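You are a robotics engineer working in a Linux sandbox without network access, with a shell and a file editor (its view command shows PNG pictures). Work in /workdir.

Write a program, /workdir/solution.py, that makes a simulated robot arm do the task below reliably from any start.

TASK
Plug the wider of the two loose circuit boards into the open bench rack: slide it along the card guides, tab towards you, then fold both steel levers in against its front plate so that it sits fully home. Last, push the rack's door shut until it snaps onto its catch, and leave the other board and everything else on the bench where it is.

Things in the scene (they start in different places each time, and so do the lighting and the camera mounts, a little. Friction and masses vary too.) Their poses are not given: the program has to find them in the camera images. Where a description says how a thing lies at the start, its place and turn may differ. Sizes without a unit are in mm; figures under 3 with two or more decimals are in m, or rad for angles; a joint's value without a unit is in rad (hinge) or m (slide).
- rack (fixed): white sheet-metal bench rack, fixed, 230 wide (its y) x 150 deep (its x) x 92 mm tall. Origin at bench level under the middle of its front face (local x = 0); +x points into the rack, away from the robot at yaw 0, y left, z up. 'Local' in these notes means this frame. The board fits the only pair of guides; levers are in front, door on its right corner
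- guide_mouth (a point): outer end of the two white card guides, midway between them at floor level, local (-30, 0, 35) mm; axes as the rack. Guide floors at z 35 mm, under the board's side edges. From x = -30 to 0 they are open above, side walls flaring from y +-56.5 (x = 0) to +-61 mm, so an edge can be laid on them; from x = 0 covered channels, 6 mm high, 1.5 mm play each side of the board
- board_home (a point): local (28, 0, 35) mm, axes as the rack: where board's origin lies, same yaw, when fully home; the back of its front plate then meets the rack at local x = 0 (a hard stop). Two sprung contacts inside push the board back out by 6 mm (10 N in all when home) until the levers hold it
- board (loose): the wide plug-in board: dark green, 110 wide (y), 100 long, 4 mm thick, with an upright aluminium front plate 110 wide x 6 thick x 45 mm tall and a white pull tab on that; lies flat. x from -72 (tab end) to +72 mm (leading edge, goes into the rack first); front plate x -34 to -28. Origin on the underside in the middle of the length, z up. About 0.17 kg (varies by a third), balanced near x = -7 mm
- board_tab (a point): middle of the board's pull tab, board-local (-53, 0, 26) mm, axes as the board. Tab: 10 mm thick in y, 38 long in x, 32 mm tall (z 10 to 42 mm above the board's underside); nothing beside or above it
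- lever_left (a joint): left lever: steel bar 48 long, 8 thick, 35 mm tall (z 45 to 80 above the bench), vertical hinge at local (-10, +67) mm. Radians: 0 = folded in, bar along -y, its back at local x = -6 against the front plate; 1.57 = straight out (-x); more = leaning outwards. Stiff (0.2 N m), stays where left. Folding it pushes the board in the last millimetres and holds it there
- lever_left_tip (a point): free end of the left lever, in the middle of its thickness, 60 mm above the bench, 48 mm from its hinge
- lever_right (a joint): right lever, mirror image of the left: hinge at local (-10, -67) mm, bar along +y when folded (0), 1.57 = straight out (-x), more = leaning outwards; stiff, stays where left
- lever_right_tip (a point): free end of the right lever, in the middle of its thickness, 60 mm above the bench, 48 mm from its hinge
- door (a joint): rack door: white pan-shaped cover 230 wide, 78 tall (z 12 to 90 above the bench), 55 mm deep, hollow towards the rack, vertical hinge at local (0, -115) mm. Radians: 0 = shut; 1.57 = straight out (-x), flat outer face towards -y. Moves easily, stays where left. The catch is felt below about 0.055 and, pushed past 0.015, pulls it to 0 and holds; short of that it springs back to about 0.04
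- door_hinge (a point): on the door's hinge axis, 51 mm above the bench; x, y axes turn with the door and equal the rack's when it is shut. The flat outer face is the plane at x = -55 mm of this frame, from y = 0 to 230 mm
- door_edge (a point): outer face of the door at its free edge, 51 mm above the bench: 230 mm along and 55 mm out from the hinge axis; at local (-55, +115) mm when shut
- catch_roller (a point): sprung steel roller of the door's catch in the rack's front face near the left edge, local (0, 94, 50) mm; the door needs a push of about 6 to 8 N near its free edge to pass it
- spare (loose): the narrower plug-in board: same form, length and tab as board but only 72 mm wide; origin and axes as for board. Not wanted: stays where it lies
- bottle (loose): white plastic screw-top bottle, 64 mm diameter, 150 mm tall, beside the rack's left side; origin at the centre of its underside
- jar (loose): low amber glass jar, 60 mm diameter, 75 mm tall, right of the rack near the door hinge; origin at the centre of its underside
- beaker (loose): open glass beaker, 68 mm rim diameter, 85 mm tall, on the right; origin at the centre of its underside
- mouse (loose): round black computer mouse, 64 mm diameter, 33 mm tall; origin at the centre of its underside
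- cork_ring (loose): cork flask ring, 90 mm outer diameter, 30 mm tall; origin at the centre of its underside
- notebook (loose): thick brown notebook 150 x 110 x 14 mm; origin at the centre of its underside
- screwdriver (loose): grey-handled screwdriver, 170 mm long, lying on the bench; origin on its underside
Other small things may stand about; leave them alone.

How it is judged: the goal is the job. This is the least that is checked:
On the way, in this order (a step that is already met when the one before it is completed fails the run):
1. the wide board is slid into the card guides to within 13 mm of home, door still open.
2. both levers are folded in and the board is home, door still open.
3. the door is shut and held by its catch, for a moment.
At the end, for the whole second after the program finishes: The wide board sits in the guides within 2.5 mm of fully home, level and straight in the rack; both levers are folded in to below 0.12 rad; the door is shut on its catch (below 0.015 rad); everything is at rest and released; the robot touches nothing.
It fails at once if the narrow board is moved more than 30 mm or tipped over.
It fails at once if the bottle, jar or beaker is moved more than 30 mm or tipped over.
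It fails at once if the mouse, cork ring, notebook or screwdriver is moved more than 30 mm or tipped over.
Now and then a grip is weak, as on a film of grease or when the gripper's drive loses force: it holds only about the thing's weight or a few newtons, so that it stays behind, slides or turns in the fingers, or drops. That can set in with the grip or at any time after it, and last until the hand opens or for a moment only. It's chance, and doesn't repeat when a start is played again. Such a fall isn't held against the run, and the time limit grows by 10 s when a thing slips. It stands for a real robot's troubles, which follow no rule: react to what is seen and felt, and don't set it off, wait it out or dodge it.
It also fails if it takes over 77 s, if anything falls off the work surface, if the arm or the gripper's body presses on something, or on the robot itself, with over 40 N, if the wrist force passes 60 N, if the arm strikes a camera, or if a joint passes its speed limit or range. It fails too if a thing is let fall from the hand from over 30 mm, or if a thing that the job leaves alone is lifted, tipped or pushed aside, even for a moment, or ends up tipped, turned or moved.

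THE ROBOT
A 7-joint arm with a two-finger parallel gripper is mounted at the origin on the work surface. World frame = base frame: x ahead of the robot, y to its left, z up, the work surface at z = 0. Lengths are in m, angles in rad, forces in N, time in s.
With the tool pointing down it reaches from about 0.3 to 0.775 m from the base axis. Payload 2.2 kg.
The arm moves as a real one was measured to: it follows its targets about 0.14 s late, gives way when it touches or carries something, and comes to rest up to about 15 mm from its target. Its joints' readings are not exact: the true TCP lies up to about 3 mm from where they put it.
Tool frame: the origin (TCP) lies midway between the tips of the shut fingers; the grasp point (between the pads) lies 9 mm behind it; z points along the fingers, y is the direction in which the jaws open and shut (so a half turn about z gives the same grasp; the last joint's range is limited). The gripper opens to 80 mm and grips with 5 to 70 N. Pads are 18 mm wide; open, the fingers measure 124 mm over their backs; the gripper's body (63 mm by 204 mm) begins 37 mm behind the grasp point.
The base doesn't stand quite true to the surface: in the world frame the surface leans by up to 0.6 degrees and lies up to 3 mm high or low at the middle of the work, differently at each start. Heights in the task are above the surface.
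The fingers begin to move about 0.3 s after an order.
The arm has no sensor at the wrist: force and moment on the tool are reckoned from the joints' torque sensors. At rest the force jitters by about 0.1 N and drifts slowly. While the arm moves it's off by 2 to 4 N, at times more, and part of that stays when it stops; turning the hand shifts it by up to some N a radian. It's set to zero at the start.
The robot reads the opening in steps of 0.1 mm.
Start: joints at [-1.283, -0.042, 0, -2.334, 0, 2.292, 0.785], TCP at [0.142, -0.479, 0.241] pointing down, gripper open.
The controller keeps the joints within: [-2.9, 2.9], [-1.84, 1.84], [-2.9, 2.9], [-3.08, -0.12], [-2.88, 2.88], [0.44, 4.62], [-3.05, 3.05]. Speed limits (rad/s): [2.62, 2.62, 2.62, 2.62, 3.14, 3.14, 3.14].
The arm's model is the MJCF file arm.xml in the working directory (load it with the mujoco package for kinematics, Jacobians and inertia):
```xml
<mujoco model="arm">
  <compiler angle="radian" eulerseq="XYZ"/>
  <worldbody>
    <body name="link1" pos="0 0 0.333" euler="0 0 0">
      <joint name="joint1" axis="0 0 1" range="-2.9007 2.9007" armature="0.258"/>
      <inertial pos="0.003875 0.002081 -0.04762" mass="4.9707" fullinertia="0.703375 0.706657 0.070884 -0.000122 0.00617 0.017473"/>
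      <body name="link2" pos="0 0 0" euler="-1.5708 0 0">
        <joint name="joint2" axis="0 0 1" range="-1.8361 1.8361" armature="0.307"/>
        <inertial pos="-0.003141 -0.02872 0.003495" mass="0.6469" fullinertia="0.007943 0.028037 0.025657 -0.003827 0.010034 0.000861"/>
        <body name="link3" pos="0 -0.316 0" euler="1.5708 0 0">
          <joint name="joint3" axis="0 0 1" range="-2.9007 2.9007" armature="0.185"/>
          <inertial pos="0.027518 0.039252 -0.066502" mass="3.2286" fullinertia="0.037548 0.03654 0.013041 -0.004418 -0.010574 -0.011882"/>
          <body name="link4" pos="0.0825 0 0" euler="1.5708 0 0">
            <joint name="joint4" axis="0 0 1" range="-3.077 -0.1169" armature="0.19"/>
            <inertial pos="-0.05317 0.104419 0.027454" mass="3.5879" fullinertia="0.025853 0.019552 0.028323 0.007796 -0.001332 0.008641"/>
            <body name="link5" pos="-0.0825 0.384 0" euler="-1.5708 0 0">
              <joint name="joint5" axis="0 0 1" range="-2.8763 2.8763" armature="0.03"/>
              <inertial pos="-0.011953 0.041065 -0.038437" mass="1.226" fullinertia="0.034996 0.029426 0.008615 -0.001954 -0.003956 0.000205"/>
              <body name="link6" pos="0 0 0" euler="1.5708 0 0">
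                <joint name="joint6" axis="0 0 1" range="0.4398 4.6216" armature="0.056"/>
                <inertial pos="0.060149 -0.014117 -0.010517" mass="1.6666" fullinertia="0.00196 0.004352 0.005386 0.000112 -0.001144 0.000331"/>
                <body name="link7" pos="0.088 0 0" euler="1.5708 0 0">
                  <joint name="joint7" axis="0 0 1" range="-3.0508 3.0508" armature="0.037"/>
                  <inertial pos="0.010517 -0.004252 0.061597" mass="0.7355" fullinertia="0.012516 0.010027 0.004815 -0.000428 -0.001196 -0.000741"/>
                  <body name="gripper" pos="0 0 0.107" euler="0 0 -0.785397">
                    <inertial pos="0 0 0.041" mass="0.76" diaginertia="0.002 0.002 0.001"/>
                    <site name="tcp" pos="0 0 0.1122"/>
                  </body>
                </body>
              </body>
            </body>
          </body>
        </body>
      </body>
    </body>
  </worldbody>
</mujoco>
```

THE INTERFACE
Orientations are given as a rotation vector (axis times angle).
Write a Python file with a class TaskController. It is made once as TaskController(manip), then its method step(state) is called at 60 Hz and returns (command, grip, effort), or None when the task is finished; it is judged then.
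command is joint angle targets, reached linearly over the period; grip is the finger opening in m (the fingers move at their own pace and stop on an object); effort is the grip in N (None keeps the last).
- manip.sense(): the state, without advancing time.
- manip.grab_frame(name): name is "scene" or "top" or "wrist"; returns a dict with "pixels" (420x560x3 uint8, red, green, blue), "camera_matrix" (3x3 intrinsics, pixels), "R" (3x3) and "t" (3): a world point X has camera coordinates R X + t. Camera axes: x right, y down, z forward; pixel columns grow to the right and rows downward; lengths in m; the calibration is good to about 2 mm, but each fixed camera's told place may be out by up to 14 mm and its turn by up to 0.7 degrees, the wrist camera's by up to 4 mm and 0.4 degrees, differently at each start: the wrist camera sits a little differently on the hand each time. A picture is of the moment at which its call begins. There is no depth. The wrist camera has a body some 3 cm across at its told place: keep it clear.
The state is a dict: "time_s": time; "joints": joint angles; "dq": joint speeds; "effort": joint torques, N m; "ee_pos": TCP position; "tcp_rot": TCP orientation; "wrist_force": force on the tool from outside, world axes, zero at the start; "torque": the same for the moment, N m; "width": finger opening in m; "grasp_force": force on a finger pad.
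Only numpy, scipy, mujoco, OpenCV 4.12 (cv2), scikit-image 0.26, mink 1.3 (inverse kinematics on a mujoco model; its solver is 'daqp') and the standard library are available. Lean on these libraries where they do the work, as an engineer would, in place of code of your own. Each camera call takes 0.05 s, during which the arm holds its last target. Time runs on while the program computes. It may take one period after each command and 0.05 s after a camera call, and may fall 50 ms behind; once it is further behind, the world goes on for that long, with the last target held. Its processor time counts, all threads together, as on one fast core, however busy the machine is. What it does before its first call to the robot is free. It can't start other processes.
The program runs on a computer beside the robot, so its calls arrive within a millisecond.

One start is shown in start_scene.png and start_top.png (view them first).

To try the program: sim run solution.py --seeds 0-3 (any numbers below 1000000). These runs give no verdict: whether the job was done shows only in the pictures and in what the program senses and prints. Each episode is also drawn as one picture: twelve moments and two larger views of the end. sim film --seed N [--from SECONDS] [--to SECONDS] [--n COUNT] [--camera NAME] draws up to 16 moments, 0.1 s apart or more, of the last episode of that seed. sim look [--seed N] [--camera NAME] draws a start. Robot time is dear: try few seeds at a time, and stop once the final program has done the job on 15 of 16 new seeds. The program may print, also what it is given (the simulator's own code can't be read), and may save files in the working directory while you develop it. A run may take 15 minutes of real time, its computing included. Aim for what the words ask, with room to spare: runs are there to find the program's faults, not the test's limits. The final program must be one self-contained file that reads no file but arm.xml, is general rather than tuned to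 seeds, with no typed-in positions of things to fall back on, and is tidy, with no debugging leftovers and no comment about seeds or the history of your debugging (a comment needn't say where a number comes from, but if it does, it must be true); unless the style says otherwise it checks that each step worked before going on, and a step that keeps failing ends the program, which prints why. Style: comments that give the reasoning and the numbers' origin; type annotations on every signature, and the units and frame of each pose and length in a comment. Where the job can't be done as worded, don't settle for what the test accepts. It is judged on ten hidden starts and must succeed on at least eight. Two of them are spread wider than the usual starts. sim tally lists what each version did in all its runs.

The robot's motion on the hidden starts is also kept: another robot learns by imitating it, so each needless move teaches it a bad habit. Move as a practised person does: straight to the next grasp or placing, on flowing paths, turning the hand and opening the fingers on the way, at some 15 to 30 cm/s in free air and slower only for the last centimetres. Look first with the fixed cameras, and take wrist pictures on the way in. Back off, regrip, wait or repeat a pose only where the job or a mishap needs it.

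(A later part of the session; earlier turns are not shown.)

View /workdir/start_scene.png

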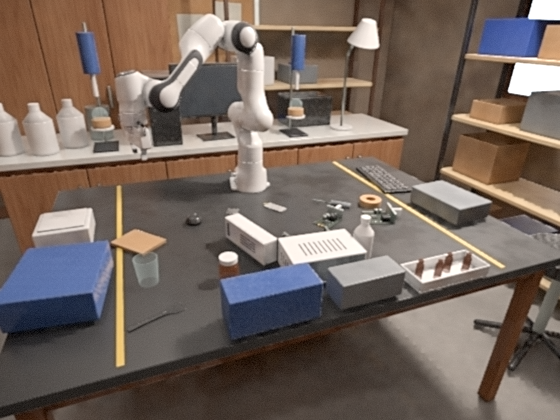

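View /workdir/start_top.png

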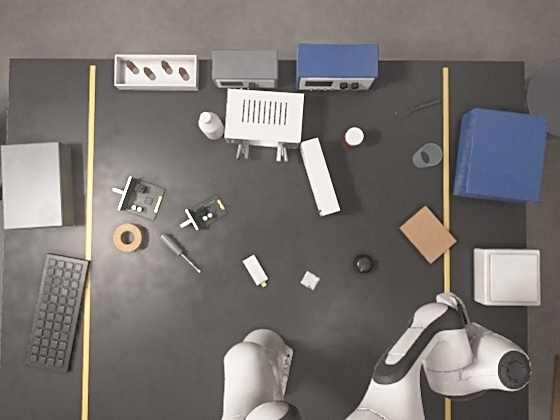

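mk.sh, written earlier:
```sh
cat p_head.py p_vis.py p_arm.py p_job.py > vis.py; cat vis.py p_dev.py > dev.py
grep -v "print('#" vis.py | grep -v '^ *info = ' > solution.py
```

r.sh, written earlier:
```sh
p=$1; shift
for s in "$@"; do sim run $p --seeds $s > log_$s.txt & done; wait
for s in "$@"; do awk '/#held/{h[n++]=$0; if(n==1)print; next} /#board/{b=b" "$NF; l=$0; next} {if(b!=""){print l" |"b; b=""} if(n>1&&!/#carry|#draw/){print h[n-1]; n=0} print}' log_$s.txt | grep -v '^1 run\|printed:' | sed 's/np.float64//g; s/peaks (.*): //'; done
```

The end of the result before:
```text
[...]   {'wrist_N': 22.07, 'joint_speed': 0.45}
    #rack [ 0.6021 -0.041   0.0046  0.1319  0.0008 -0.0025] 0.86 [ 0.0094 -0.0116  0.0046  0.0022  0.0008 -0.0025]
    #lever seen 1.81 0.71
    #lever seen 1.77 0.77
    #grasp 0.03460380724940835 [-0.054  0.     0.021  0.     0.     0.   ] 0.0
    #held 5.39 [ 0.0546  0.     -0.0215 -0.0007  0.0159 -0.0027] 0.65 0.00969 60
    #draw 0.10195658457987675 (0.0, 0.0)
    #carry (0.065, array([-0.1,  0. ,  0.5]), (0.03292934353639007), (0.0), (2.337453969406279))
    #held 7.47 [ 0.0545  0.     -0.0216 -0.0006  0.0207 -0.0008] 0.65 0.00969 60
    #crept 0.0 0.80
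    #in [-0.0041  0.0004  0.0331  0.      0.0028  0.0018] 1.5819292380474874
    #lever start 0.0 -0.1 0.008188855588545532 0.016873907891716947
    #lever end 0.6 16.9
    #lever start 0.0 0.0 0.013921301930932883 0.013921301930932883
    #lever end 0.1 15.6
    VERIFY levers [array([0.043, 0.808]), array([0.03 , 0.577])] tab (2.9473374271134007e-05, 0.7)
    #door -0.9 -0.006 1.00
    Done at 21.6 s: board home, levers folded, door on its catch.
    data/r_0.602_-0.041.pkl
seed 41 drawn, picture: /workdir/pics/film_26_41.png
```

```bash
cd /workdir && sh mk.sh; cat mk.sh r.sh; wc solution.py; sed -n 1,520p solution.py
```

```bash
cd /workdir && sed -n 521,1000p solution.py
```

```bash
cd /workdir && sed -n '1001,$p' solution.py
```

```text
cat p_head.py p_vis.py p_arm.py p_job.py > vis.py; cat vis.py p_dev.py > dev.py
grep -v "print('#" vis.py | grep -v '^ *info = ' > solution.py
p=$1; shift
for s in "$@"; do sim run $p --seeds $s > log_$s.txt & done; wait
for s in "$@"; do awk '/#held/{h[n++]=$0; if(n==1)print; next} /#board/{b=b" "$NF; l=$0; next} {if(b!=""){print l" |"b; b=""} if(n>1&&!/#carry|#draw/){print h[n-1]; n=0} print}' log_$s.txt | grep -v '^1 run\|printed:' | sed 's/np.float64//g; s/peaks (.*): //'; done
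 1330  9107 70306 solution.py
"""Plug the wide board into the rack, fold both levers and shut the door.

Units are m, rad, N and s. Frames: "world" is the robot's base frame, "rack" and "board" are
the local frames of the task description, "hand" has its origin at the TCP, z up along the
fingers and x towards the wrist camera (the tool frame turned over). A *pose* is the
vector (x, y, z, yaw, pitch, roll), a *transform* the same thing as a 4x4 matrix.

The top camera finds everything roughly; the wrist camera measures the rack and the board on
the way in. Both fit the edges of known shapes to the picture. The job is written as a
generator that yields once per control period, while a smoothed path keeps the arm moving.
"""
from __future__ import annotations

from collections import deque
from copy import copy
from dataclasses import dataclass
from itertools import product
from typing import Any, Callable, Generator, Iterable, Sequence

import cv2
import mink
import mujoco
import numpy as np
from scipy.interpolate import make_interp_spline
from scipy.spatial.transform import Rotation

cv2.setNumThreads(1)

Array = np.ndarray
Steps = Generator[None, None, Any]  # a piece of the job; yields once per control period
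MM = 1e-3
PERIOD = 1 / 60  # s
CAMERA_TIME = 0.05  # s for which a camera call holds the arm's target


class JobFailed(Exception):
    """A step cannot be done; the message says why."""


# ------------------------------------------------------------------------------ geometry

def transform(pose: Sequence[float]) -> Array:
    """4x4 matrix of a pose (m, rad); angles left off the end are zero."""
    yaw, pitch, roll = (*pose[3:6], 0.0, 0.0, 0.0)[:3]
    matrix = np.eye(4)
    matrix[:3, :3] = Rotation.from_euler("ZYX", (yaw, pitch, roll)).as_matrix()
    matrix[:3, 3] = pose[:3]
    return matrix


def pose_of(matrix: Array, near_yaw: float) -> Array:
    """Pose (m, rad) of a 4x4 matrix, with the yaw taken within half a turn of near_yaw."""
    yaw, pitch, roll = Rotation.from_matrix(matrix[:3, :3]).as_euler("ZYX")
    return np.r_[matrix[:3, 3], near_yaw + wrap(yaw - near_yaw), pitch, roll]


def wrap(angle: float) -> float:
    """The same angle within half a turn of zero, rad."""
    return (angle + np.pi) % (2 * np.pi) - np.pi


def apply(matrix: Array, points: Array | Sequence[float]) -> Array:
    """Points (..., 3), m, carried from a transform's own frame into its parent frame."""
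    return np.asarray(points) @ matrix[:3, :3].T + matrix[:3, 3]


def place_level(poses: Array, points: Array) -> Array:
    """Local points (n, 3) at each level pose (..., x y z yaw): (..., n, 3), m, parent frame."""
    x, y, z, yaw = (poses[..., i, None].astype(np.float32) for i in range(4))
    px, py, pz = points.astype(np.float32).T
    cos, sin = np.cos(yaw), np.sin(yaw)
    return np.stack([x + cos * px - sin * py, y + sin * px + cos * py, z + pz], axis=-1)


def grid(*axes: Iterable[float]) -> Array:
    """Every combination of the axes' values, one per row."""
    return np.array(list(product(*axes)), dtype=float)


# ------------------------------------------------------------------------------ shapes
# Shapes are typed in mm, each in its own frame. Sizes that the task does not give (vent
# slots, guide floors, connector, capacitors, fingertips) were measured in camera pictures.

BRIGHT, GREEN = 0, 1  # the picture channel in which an edge shows


@dataclass
class Edges:
    """Samples along a shape's edges, in the shape's frame."""

    points: Array  # (n, 3), m
    inward: Array  # (n, 3) unit vectors across the edge, to the side where the channel is higher
    along: Array  # (n, 3) unit vectors along the edge
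    channel: Array  # (n,)

    def __add__(self, other: Edges) -> Edges:
        return Edges(*(np.concatenate(pair) for pair in zip(vars(self).values(),
                                                            vars(other).values())))

    def moved(self, matrix: Array) -> Edges:
        """The same edges in the transform's parent frame."""
        turn = matrix[:3, :3].T
        return Edges(apply(matrix, self.points), self.inward @ turn, self.along @ turn,
                     self.channel)


def line(start: Sequence[float], end: Sequence[float], inward: Sequence[float], step: float,
         channel: int = BRIGHT) -> Edges:
    """A straight edge from start to end, sampled about every `step` (all mm)."""
    span = np.subtract(end, start, dtype=float)
    length = np.linalg.norm(span)
    count = max(2, round(length / step))
    share = (np.arange(count)[:, None] + 0.5) / count
    return Edges((start + share * span) * MM, np.tile(np.array(inward, float), (count, 1)),
                 np.tile(span / length, (count, 1)), np.full(count, channel))


def joined(parts: Sequence[Edges]) -> Edges:
    """Several edges as one shape."""
    return sum(parts[1:], parts[0])


def rectangle(x0: float, x1: float, y0: float, y1: float, z: float, step: float,
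              sides: str = "xXyY", channel: int = BRIGHT, sign: int = 1) -> Edges:
    """Edges of a level face (mm). `sides` picks the low (x, y) and high (X, Y) ones; sign is
    -1 for a face darker than its surroundings."""
    corners = {"x": ((x0, y0, z), (x0, y1, z), (sign, 0, 0)),
               "X": ((x1, y0, z), (x1, y1, z), (-sign, 0, 0)),
               "y": ((x0, y0, z), (x1, y0, z), (0, sign, 0)),
               "Y": ((x0, y1, z), (x1, y1, z), (0, -sign, 0))}
    return joined([line(*corners[side], step, channel) for side in sides])


def circle(centre: Sequence[float], radius: float, count: int) -> Edges:
    """Rim of a bright level disc (mm)."""
    angle = np.linspace(0, 2 * np.pi, count, endpoint=False)
    out = np.c_[np.cos(angle), np.sin(angle), np.zeros(count)]
    return Edges((centre + radius * out) * MM, -out, np.cross((0, 0, 1), out),
                 np.full(count, BRIGHT))


def board_edges(width: float, step: float) -> Edges:
    """A board of this width (mm), board frame: laminate, plate, tab and gold connector. The
    laminate looks 0.35 mm bigger than it is, the plate's rounded top 0.3 mm smaller."""
    half = width / 2
    return joined([rectangle(-20, 72, -half - 0.35, half + 0.35, 4, step, "XyY", GREEN),
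                   rectangle(-33.7, -28.3, 0.3 - half, half - 0.3, 45, step),
                   rectangle(-72, -36, -5, 5, 42, step / 2, "xyY"),
                   rectangle(63, 71, -half / 2, half / 2, 4.5, step)])


def finger_edges(opening: float) -> Edges:
    """Where the white fingers meet their black pads, hand frame, for an opening in m."""
    parts = []
    for side in (-1, 1):
        pad, back, root = (side * (opening / MM / 2 + y) for y in (9.15, 14.3, 7.8))
        parts += [line((8.5, pad, 5.5), (8.5, pad, 19), (0, side, 0), 1.2),
                  line((8.5, back, 5.5), (8.5, back, 19), (0, -side, 0), 3.3),
                  line((7, root, 19.1), (-7, root, 19.1), (0, side, 0), 1.2),
                  line((8.5, pad + side, 4), (8.5, back - side, 4), (0, 0, 1), 0.6)]
    return joined(parts)


BOARD_COARSE, SPARE_COARSE = board_edges(110, 12), board_edges(72, 12)
# Capacitors and resistors are most of what the wrist camera sees of a board in the hand.
BOARD = joined([board_edges(110, 5), *(circle((x, -34, 24), 6.8, 12) for x in (4, 22)),
                *(rectangle(x - 2.4, x + 2.4, 38.6, 41.5, 6, 3) for x in (22, 32, 42, 52))])
PLATE = rectangle(-33.7, -28.3, -50, 50, 45, 4, "xX")  # still shows when the board is in the rack
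LAMINATE_MIDDLE = np.array([22, 0, 0]) * MM  # board frame
RACK_TOP = rectangle(0, 150, -115, 115, 92, 8)
VENTS = joined([rectangle(50, 120, y - 2.5, y + 2.5, 92, 20, "yY", sign=-1)
                for y in range(-64, 65, 16)])
GUIDES = joined([line((-28, side * 45.5, 35), (-4, side * 45.5, 35), (0, side, 0), 3)
                 for side in (-1, 1)])  # inner edges of the guide floors
RACK = RACK_TOP + VENTS + GUIDES
DOOR = rectangle(-55, -2, 0, 230, 90, 8, "xXY")  # top face, in the door's frame
DOOR_FACE = rectangle(-55, -2, 0, 230, 90, 4, "x")  # the top edge of its outer face
LEVER = rectangle(12, 47.5, -3, 3, 80, 3, "XyY")  # top face; x runs from the hinge to the tip
BOTTLE = circle((0, 0, 75), 32, 32)  # its outline from above, drawn at half its height

LEFT, RIGHT = 1, -1  # a lever's side: the sign of its y in the rack frame


def door_frame(angle: float) -> Array:
    """Transform of the door at this angle (rad) in the rack frame, origin on the bench."""
    return transform((0, -115 * MM, 0, angle))


def lever_frame(side: int, angle: float) -> Array:
    """Transform of a lever at this angle (rad) in the rack frame, origin on the bench."""
    return transform((-10 * MM, side * 67 * MM, 0, -side * (np.pi / 2 + angle)))


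# ------------------------------------------------------------------------------ vision

class View:
    """One picture, with the camera's place in the world frame (or in the frame it is moved to)."""

    FULL_CONTRAST = 40.0  # channel step from which an edge counts as wholly seen

    def __init__(self, frame: dict[str, Array]) -> None:
        self.intrinsics = frame["camera_matrix"]
        self.rotation = frame["R"]
        self.centre = -frame["R"].T @ frame["t"]  # m, world frame
        self.rgb = frame["pixels"].astype(np.float32)
        self.height, self.width = self.rgb.shape[:2]
        bright = cv2.transform(self.rgb, np.full((1, 3), 1 / 3))
        # The laminate is only some 6 levels greener than the bench, but stays so in glare.
        green = cv2.transform(self.rgb, 8 * np.array([[-0.5, 1, -0.5]]))
        self.bright = cv2.GaussianBlur(bright, (0, 0), 0.6)
        self.green = cv2.GaussianBlur(green, (0, 0), 1.0)
        self._channels = np.vstack([self.bright, self.green])

    def moved(self, matrix: Array) -> View:
        """The same picture with the camera carried along by a transform."""
        view = copy(self)
        view.centre, view.rotation = apply(matrix, self.centre), self.rotation @ matrix[:3, :3].T
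        return view

    def project(self, points: Array) -> Array:
        """Pixels (..., 2) of world points (..., 3), m."""
        matrix = (self.intrinsics @ self.rotation).astype(points.dtype)
        rays = (points - self.centre.astype(points.dtype)) @ matrix.T
        return rays[..., :2] / np.maximum(rays[..., 2:], 1e-3)

    def on_plane(self, pixels: Array, height: float) -> Array:
        """World points (n, 3), m, at the given world height that are seen at pixels (n, 2)."""
        rays = np.c_[pixels, np.ones(len(pixels))] @ np.linalg.inv(self.intrinsics).T
        rays = rays @ self.rotation
        return self.centre + rays * (height - self.centre[2]) / rays[:, 2:]

    def shows(self, pixels: Array) -> Array:
        """Which pixels lie inside the picture."""
        u, v = pixels[..., 0], pixels[..., 1]
        return (u > 1) & (v > 1) & (u < self.width - 2) & (v < self.height - 2)

    def read(self, pixels: Array, channel: Array) -> Array:
        """Channel values at pixels (rows, n, 2); NaN outside the picture."""
        u, v = (pixels[..., i].astype(np.float32) for i in range(2))
        values = cv2.remap(self._channels, u, v + (channel * self.height).astype(np.float32),
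                           cv2.INTER_LINEAR)
        return np.where(self.shows(pixels), values, np.nan)

    def match(self, shape: Edges, poses: Array, depth: float = 3 * MM) -> Array:
        """How well the shape fits at each level pose (x y z yaw, world frame), up to 1: the
        mean contrast between points `depth` (m) to either side of its edges."""
        if len(poses) > 2000:  # in batches that fit the processor's cache and OpenCV's limits
            return np.concatenate([self.match(shape, batch, depth)
                                   for batch in np.array_split(poses, len(poses) // 1000)])
        inner, outer = (self.read(self.project(place_level(poses, shape.points + d * shape.inward)),
                                  shape.channel) for d in (depth, -depth))
        return np.nan_to_num(np.clip((inner - outer) / self.FULL_CONTRAST, -1, 1)).mean(axis=1)

    def search(self, shape: Edges, poses: Array, cell: Sequence[float]) -> tuple[Array, float]:
        """Best pose (world frame) and its match, from level poses on a grid whose cell is
        (m, m, rad): the best few are refined twice on ever finer grids."""
        around = grid((-1, 0, 1), (-1, 0, 1), (0,), (-1, 0, 1)) * (cell[0], cell[1], 0, cell[2])
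        for keep, scale in ((24, 0.4), (4, 0.15)):
            best = poses[np.argsort(-self.match(shape, poses))[:keep]]
            poses = (best[:, None] + scale * around).reshape(-1, 4)
        scores = self.match(shape, poses)
        return np.r_[poses[scores.argmax()], 0, 0], float(scores.max())

    def nearest_edges(self, edges: Edges, reach: int) -> tuple[Array, Array, Array, int]:
        """Looks across each sample of world-frame edges, `reach` pixels each way, for a step
        of the right sign. Returns the pixel found, the edge's normal in the picture, a weight
        (0 where there is none) and the number of samples in view."""
        at = self.project(edges.points)
        along = self.project(edges.points + MM * edges.along) - at
        normal = along[:, ::-1] * (1, -1) / (np.linalg.norm(along, axis=1, keepdims=True) + 1e-9)
        inward = self.project(edges.points + MM * edges.inward) - at
        normal *= np.sign(np.sum(normal * inward, axis=1, keepdims=True))
        offsets = np.arange(-reach - 2, reach + 3)
        profile = self.read(at + offsets[:, None, None] * normal, edges.channel)
        slope = np.nan_to_num(profile[2:] - profile[:-2])
        nearness = 1 - 0.5 * (offsets[2:-2, None] / reach) ** 2
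        peak = 1 + np.argmax(slope[1:-1] * nearness, axis=0)
        before, top, after = (slope[peak + i, np.arange(len(at))] for i in (-1, 0, 1))
        is_edge = (top > 8) & (top >= before) & (top >= after)
        fraction = 0.5 * (after - before) / np.maximum(2 * top - before - after, 1e-6)
        found = at + np.where(is_edge, offsets[peak + 1] + fraction, 0)[:, None] * normal
        weight = is_edge * np.minimum(top / self.FULL_CONTRAST, 1)
        return found, normal, weight, int(self.shows(at).sum())


def fit(views: Sequence[View], model: Callable[[Array], Edges], guess: Array, spread: Array,
        reaches: Sequence[int] = (8, 5, 3, 2, 2)) -> tuple[Array, float]:
    """Adjusts the parameters of a world-frame edge model to the pictures by robust
    Gauss-Newton steps; `spread` is how far each may lie from the guess (one sigma).

    Returns them, and the share of the samples in view that lie on an edge of the picture.
    """
    values, share = np.array(guess, float), 0.0
    for reach in reaches:
        edges = model(values)
        nudged = np.array([model(values + nudge).points for nudge in np.eye(len(values)) * 1e-5])
        hessian, gradient = np.diag(spread ** -2.0), (guess - values) / spread ** 2
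        hits = in_view = 0
        for view in views:
            found, normal, weight, count = view.nearest_edges(edges, reach)
            at = view.project(edges.points)
            miss = np.sum((found - at) * normal, axis=1)  # pixels
            jacobian = np.sum((view.project(nudged) - at) * normal, axis=2) / 1e-5
            hits, in_view = hits + np.sum((weight > 0) & (abs(miss) < 1.2)), in_view + count
            weight = weight / (1 + (miss / (0.35 * reach)) ** 2)
            hessian += (jacobian * weight) @ jacobian.T
            gradient += (jacobian * weight) @ miss
        values = values + np.linalg.solve(hessian, gradient)
        share = hits / max(in_view, 0.3 * len(edges.points) * len(views))
    return values, float(share)


def find_rack(top: View) -> Array:
    """Pose of the rack (world frame) from the top camera. Its vent slots are the only
    thin dark lines on a wide white ground."""
    closed = cv2.morphologyEx(top.bright, cv2.MORPH_CLOSE, np.ones((5, 5)))
    ground = cv2.erode(closed, np.ones((15, 15)))
    slots = cv2.blur((closed - top.bright) * ground ** 2, (25, 25))
    vents = top.on_plane(np.array([cv2.minMaxLoc(slots)[3]], float), 92 * MM)[0]
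    shifts = np.arange(-32, 33, 4) * MM
    poses = grid(vents[0] + shifts[4:-4], vents[1] + shifts, (0,), np.arange(-0.8, 0.81, 0.05))
    poses[:, :2] -= 85 * MM * np.c_[np.cos(poses[:, 3]), np.sin(poses[:, 3])]  # vents to origin
    outline = rectangle(0, 150, -115, 115, 92, 20) + VENTS
    pose, score = top.search(outline, poses, (4 * MM, 4 * MM, 0.05))
    if score < 0.5:
        raise JobFailed("the rack is not to be seen in the top picture")
    spread = np.array([0.01, 0.01, 1e-5, 0.05, 1e-5, 1e-5])
    return fit([top], lambda p: RACK.moved(transform(p)), pose, spread, (2, 2))[0]


def find_boards(top: View) -> tuple[Array | None, Array | None]:
    """Poses (world frame) of the wide and of the narrow board from the top camera; None for
    one that is not seen lying flat."""
    # Candidates are the patches that are greener than the bench around them.
    green = np.clip(top.green[::2, ::2] + 100, 0, 255).astype(np.uint8)
    red, _, blue = cv2.split(top.rgb[::2, ::2])
    neutral = abs(red - blue) < 0.2 * red + 10  # tape and cork would also pass as green
    patches = (cv2.subtract(green, cv2.medianBlur(green, 41)) > 14) & neutral
    cover = cv2.blur(patches.astype(np.float32), (9, 9))
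    centres = top.on_plane(2.0 * np.argwhere(cover > 0.35)[:, ::-1], 4 * MM)[:, :2]
    centres = centres[(np.linalg.norm(centres, axis=1) < 0.9) & (centres[:, 0] > 0)]
    yaws = np.linspace(-np.pi, np.pi, 36, endpoint=False)
    middles = np.array([(x, y, 0, yaw) for x, y in centres for yaw in yaws]).reshape(-1, 4)

    def best(shape: Edges, taken: Array | None) -> Array | None:
        """Best pose for the shape, away from the board at pose `taken` (world frame)."""
        poses = middles.copy()
        if taken is not None:
            middle = apply(transform(taken), LAMINATE_MIDDLE)[:2]
            poses = poses[np.linalg.norm(poses[:, :2] - middle, axis=1) > 70 * MM]
        if not len(poses):
            return None
        poses[:, :3] = place_level(poses, -LAMINATE_MIDDLE[None])[:, 0]
        pose, score = top.search(shape, poses, (6.5 * MM, 6.5 * MM, yaws[1] - yaws[0]))
        return pose if score > 0.42 else None  # boards score about 0.75, bare clutter 0.3

    wide = best(BOARD_COARSE, None)
    # The wide shape also half fits the narrow board, but then the narrow shape fits better.
    if wide is not None and (top.match(SPARE_COARSE, wide[None, :4])
                             > top.match(BOARD_COARSE, wide[None, :4])):
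        return best(BOARD_COARSE, wide), wide
    return wide, best(SPARE_COARSE, wide)


def find_bottle(top: View, rack: Array) -> Array:
    """Foot of the bottle (m, world frame), which stands beside the rack's left side."""
    local = grid(np.arange(-40, 180, 5) * MM, np.arange(148, 270, 5) * MM, (0,))
    poses = np.c_[apply(transform(rack), local), np.zeros(len(local))]
    return top.search(BOTTLE, poses, (5 * MM, 5 * MM, 0))[0][:3]


def find_setting(views: Sequence[View], shape: Edges, frame: Callable[[float], Array],
                 settings: Array, depth: float = 2.5 * MM) -> tuple[float, float]:
    """Setting (rad or m) of a part that turns or slides, and the share of its edges found.
    frame(setting) is its transform in the views' frame, `settings` are the evenly spaced
    values to try, and `depth` (m) is about how far an edge moves from one to the next."""
    scores = [sum(view.match(shape.moved(frame(setting)), np.zeros((1, 4)), depth)[0]
                  for view in views) for setting in settings]
    found, share = fit(views, lambda s: shape.moved(frame(s[0])), settings[[np.argmax(scores)]],
                       3 * np.diff(settings[:2]), (5, 3, 2))
    return float(found[0]), share


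def camera_error(view: View, opening: float) -> tuple[Array, float]:
    """How far the wrist camera sits from its told place (m, hand frame), and the share of
    edges found, from the fingertips in a hand-frame view at this finger opening (m)."""
    fingers = finger_edges(opening)
    shifts = np.arange(-5, 5.1) * MM
    poses = grid(shifts, shifts, shifts, (0,))
    guess = poses[view.match(fingers, poses, MM).argmax(), :3]
    shift, share = fit([view], lambda s: fingers.moved(transform(s)), guess, np.full(3, 4 * MM),
                       (4, 3, 2))
    return -shift, share


def locate(view: View, shape: Edges, guess: Array, within: float, turn: float) -> Array:
    """Best level pose for a shape, up to `within` (m) and `turn` (rad) from a world pose."""
    cell, turn_cell = max(4 * MM, within / 16), max(0.06, turn / 7)
    shifts = np.arange(-within, within + MM, cell)
    offsets = grid(shifts, shifts, (0,), np.arange(-turn, turn + 0.01, turn_cell))
    return view.search(shape, guess[:4] + offsets, (cell, cell, turn_cell))[0]


def fit_board(view: View, guess: Array, tilt: float) -> tuple[Array, float]:
    """The wide board's pose in the view's frame, from a guess whose pitch and roll are good to
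    about `tilt` (rad), and the share of its edges found."""
    spread = np.array([0.01, 0.01, 0.005, 0.05, tilt, tilt])
    return fit([view], lambda pose: BOARD.moved(transform(pose)), guess, spread)


class BenchMap:
    """Where the bench is bare: it is plain, so any sharp edge in the top picture is a thing."""

    def __init__(self, top: View, board: Array) -> None:
        """`board` is the wide board's pose (world frame); its place counts as bare."""
        self.top = top
        edges = cv2.Canny(top.bright.astype(np.uint8), 90, 130)
        corners = grid((-82, 82), (-65, 65), (0, 45)) * MM
        pixels = top.project(apply(transform(board), corners)).astype(np.int32)
        cv2.fillConvexPoly(edges, cv2.convexHull(pixels), 0)
        pixel_size = top.centre[2] / top.intrinsics[0, 0]  # m on the bench
        self.distance = cv2.distanceTransform(255 - edges, cv2.DIST_L2, 3) * pixel_size

    def room(self, points: Array) -> Array:
        """Distance (m) from the bench spot under each world point (..., 3) to the next thing."""
        pixels = self.top.project(points * (1, 1, 0)).astype(int)
        return self.distance[np.clip(pixels[..., 1], 0, self.top.height - 1),
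                             np.clip(pixels[..., 0], 0, self.top.width - 1)]


# ------------------------------------------------------------------------------ arm

FLIP = np.diag([1.0, -1.0, -1.0, 1.0])  # hand frame <-> tool frame
FREE_SPEED = 0.26  # m/s in free air
TURN_RATE = 1.7  # rad/s, a little over half the last joint's limit
TILT_RATE = 0.45  # rad/s for pitch, roll and the elbow
FORCE_RATE = 50.0  # N/s


class Arm:
    """Moves the hand along queued straight legs, rounded into one flowing path.

    A set point runs along the legs at constant speed and is smoothed over 0.4 s. It holds the
    hand's pose (world frame), the elbow's swing (joint 3, rad) and a force to exert (N, world).
    """

    # The arm is a soft joint spring plus a Cartesian spring at the flange, with dry friction.
    # These values reproduce a logged motion. Feeding them forward removes the lag and the sag.
    JOINT_STIFFNESS = np.diag([40.0, 30, 50, 25, 35, 25, 10])  # N m/rad
    JOINT_DAMPING = np.diag([4.0, 6, 5, 5, 3, 2, 1])  # N m s/rad
    FLANGE_STIFFNESS = np.diag([400.0] * 3 + [15.0] * 3)  # N/m, N m/rad
    FLANGE_DAMPING = np.diag([37.0] * 3 + [2.0] * 3)  # N s/m, N m s/rad
    FRICTION = np.array([0.55, 1.1, 0.5, 0.75, 0.4, 0.45, 0.38])  # N m
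    FEEDBACK = 0.6  # share of the joint error added to the target
    LEARNING = 4.0  # 1/s; rate at which a standing error is taken up in free air

    def __init__(self) -> None:
        self.model = mujoco.MjModel.from_xml_path("arm.xml")
        self.configuration = mink.Configuration(self.model)
        self.hand_task = mink.FrameTask("tcp", "site", position_cost=1.0, orientation_cost=0.5)
        # Swinging the elbow turns joints 3 and 5 against each other. Both are steered, and only
        # gently, because each loses its say where it lines up with joint 1 or joint 7.
        self.elbow_task = mink.PostureTask(self.model, cost=[0, 0, 0.008, 0, 0.008, 0, 0])
        speeds = {f"joint{i}": 2.3 if i == 7 else 1.5 for i in range(1, 8)}  # rad/s
        self.limits = [mink.ConfigurationLimit(self.model, min_distance_from_limits=0.06),
                       mink.VelocityLimit(self.model, speeds)]
        window = np.hanning(26)[1:-1]
        self.window = window / window.sum()
        self.legs: deque[tuple[Array, float]] = deque()
        self.bias = np.zeros(7)  # N m
        self.touching = False  # while set, being held back is not learned as an error

    def start(self, joints: Array, pose: Array, time: float) -> None:
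        """Takes over at rest, at these joints (rad), hand pose (world frame) and time (s)."""
        self.configuration.update(joints)
        self.point = np.r_[pose, joints[2], 0, 0, 0]
        self.trail = deque([self.point] * len(self.window), maxlen=len(self.window))
        self.smooth = self.point
        self.plan = deque([joints] * 3, maxlen=3)  # newest planned joint angles, rad
        self.time = time

    @property
    def end(self) -> Array:
        """The set point at the end of the queued legs."""
        return (self.legs[-1][0] if self.legs else self.point).copy()

    @property
    def at_rest(self) -> bool:
        """Whether the planned motion is over."""
        return not self.legs and np.abs(self.smooth - self.point).max() < 2e-4

    def go(self, pose: Array, speed: float = FREE_SPEED, force: Sequence[float] = (0, 0, 0),
           elbow: float | None = None) -> None:
        """Queues a leg to a hand pose at a speed (m/s), ending with this force (world frame)."""
        self.legs.append((np.r_[pose, self.end[6] if elbow is None else elbow, force], speed))

    def _advance(self) -> None:
        """Moves the set point and the planned joint angles on by one period."""
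        left = PERIOD
        while self.legs and left > 0:
            target, speed = self.legs[0]
            gap = target - self.point
            need = max(np.linalg.norm(gap[:3]) / speed, abs(gap[3]) / TURN_RATE,
                       np.abs(gap[4:7]).max() / TILT_RATE, np.linalg.norm(gap[7:]) / FORCE_RATE)
            if need <= left:
                self.point = self.legs.popleft()[0]
            else:
                self.point = self.point + gap * left / need
            left -= need
        self.trail.append(self.point)
        self.smooth = self.window @ np.array(self.trail)
        self.hand_task.set_target(mink.SE3.from_matrix(transform(self.smooth) @ FLIP))
        self.elbow_task.set_target(self.smooth[6] * np.array([0, 0, 1, 0, -1.25, 0, 0]))
        velocity = mink.solve_ik(self.configuration, [self.hand_task, self.elbow_task], PERIOD,
                                 "daqp", damping=4e-4, limits=self.limits)
        self.configuration.integrate_inplace(velocity, PERIOD)
        self.plan.append(self.configuration.q)

    def command(self, joints: Array, time: float, hold: float) -> Array:
        """Joint targets (rad) for the measured joints; they will stand for `hold` s extra."""
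```

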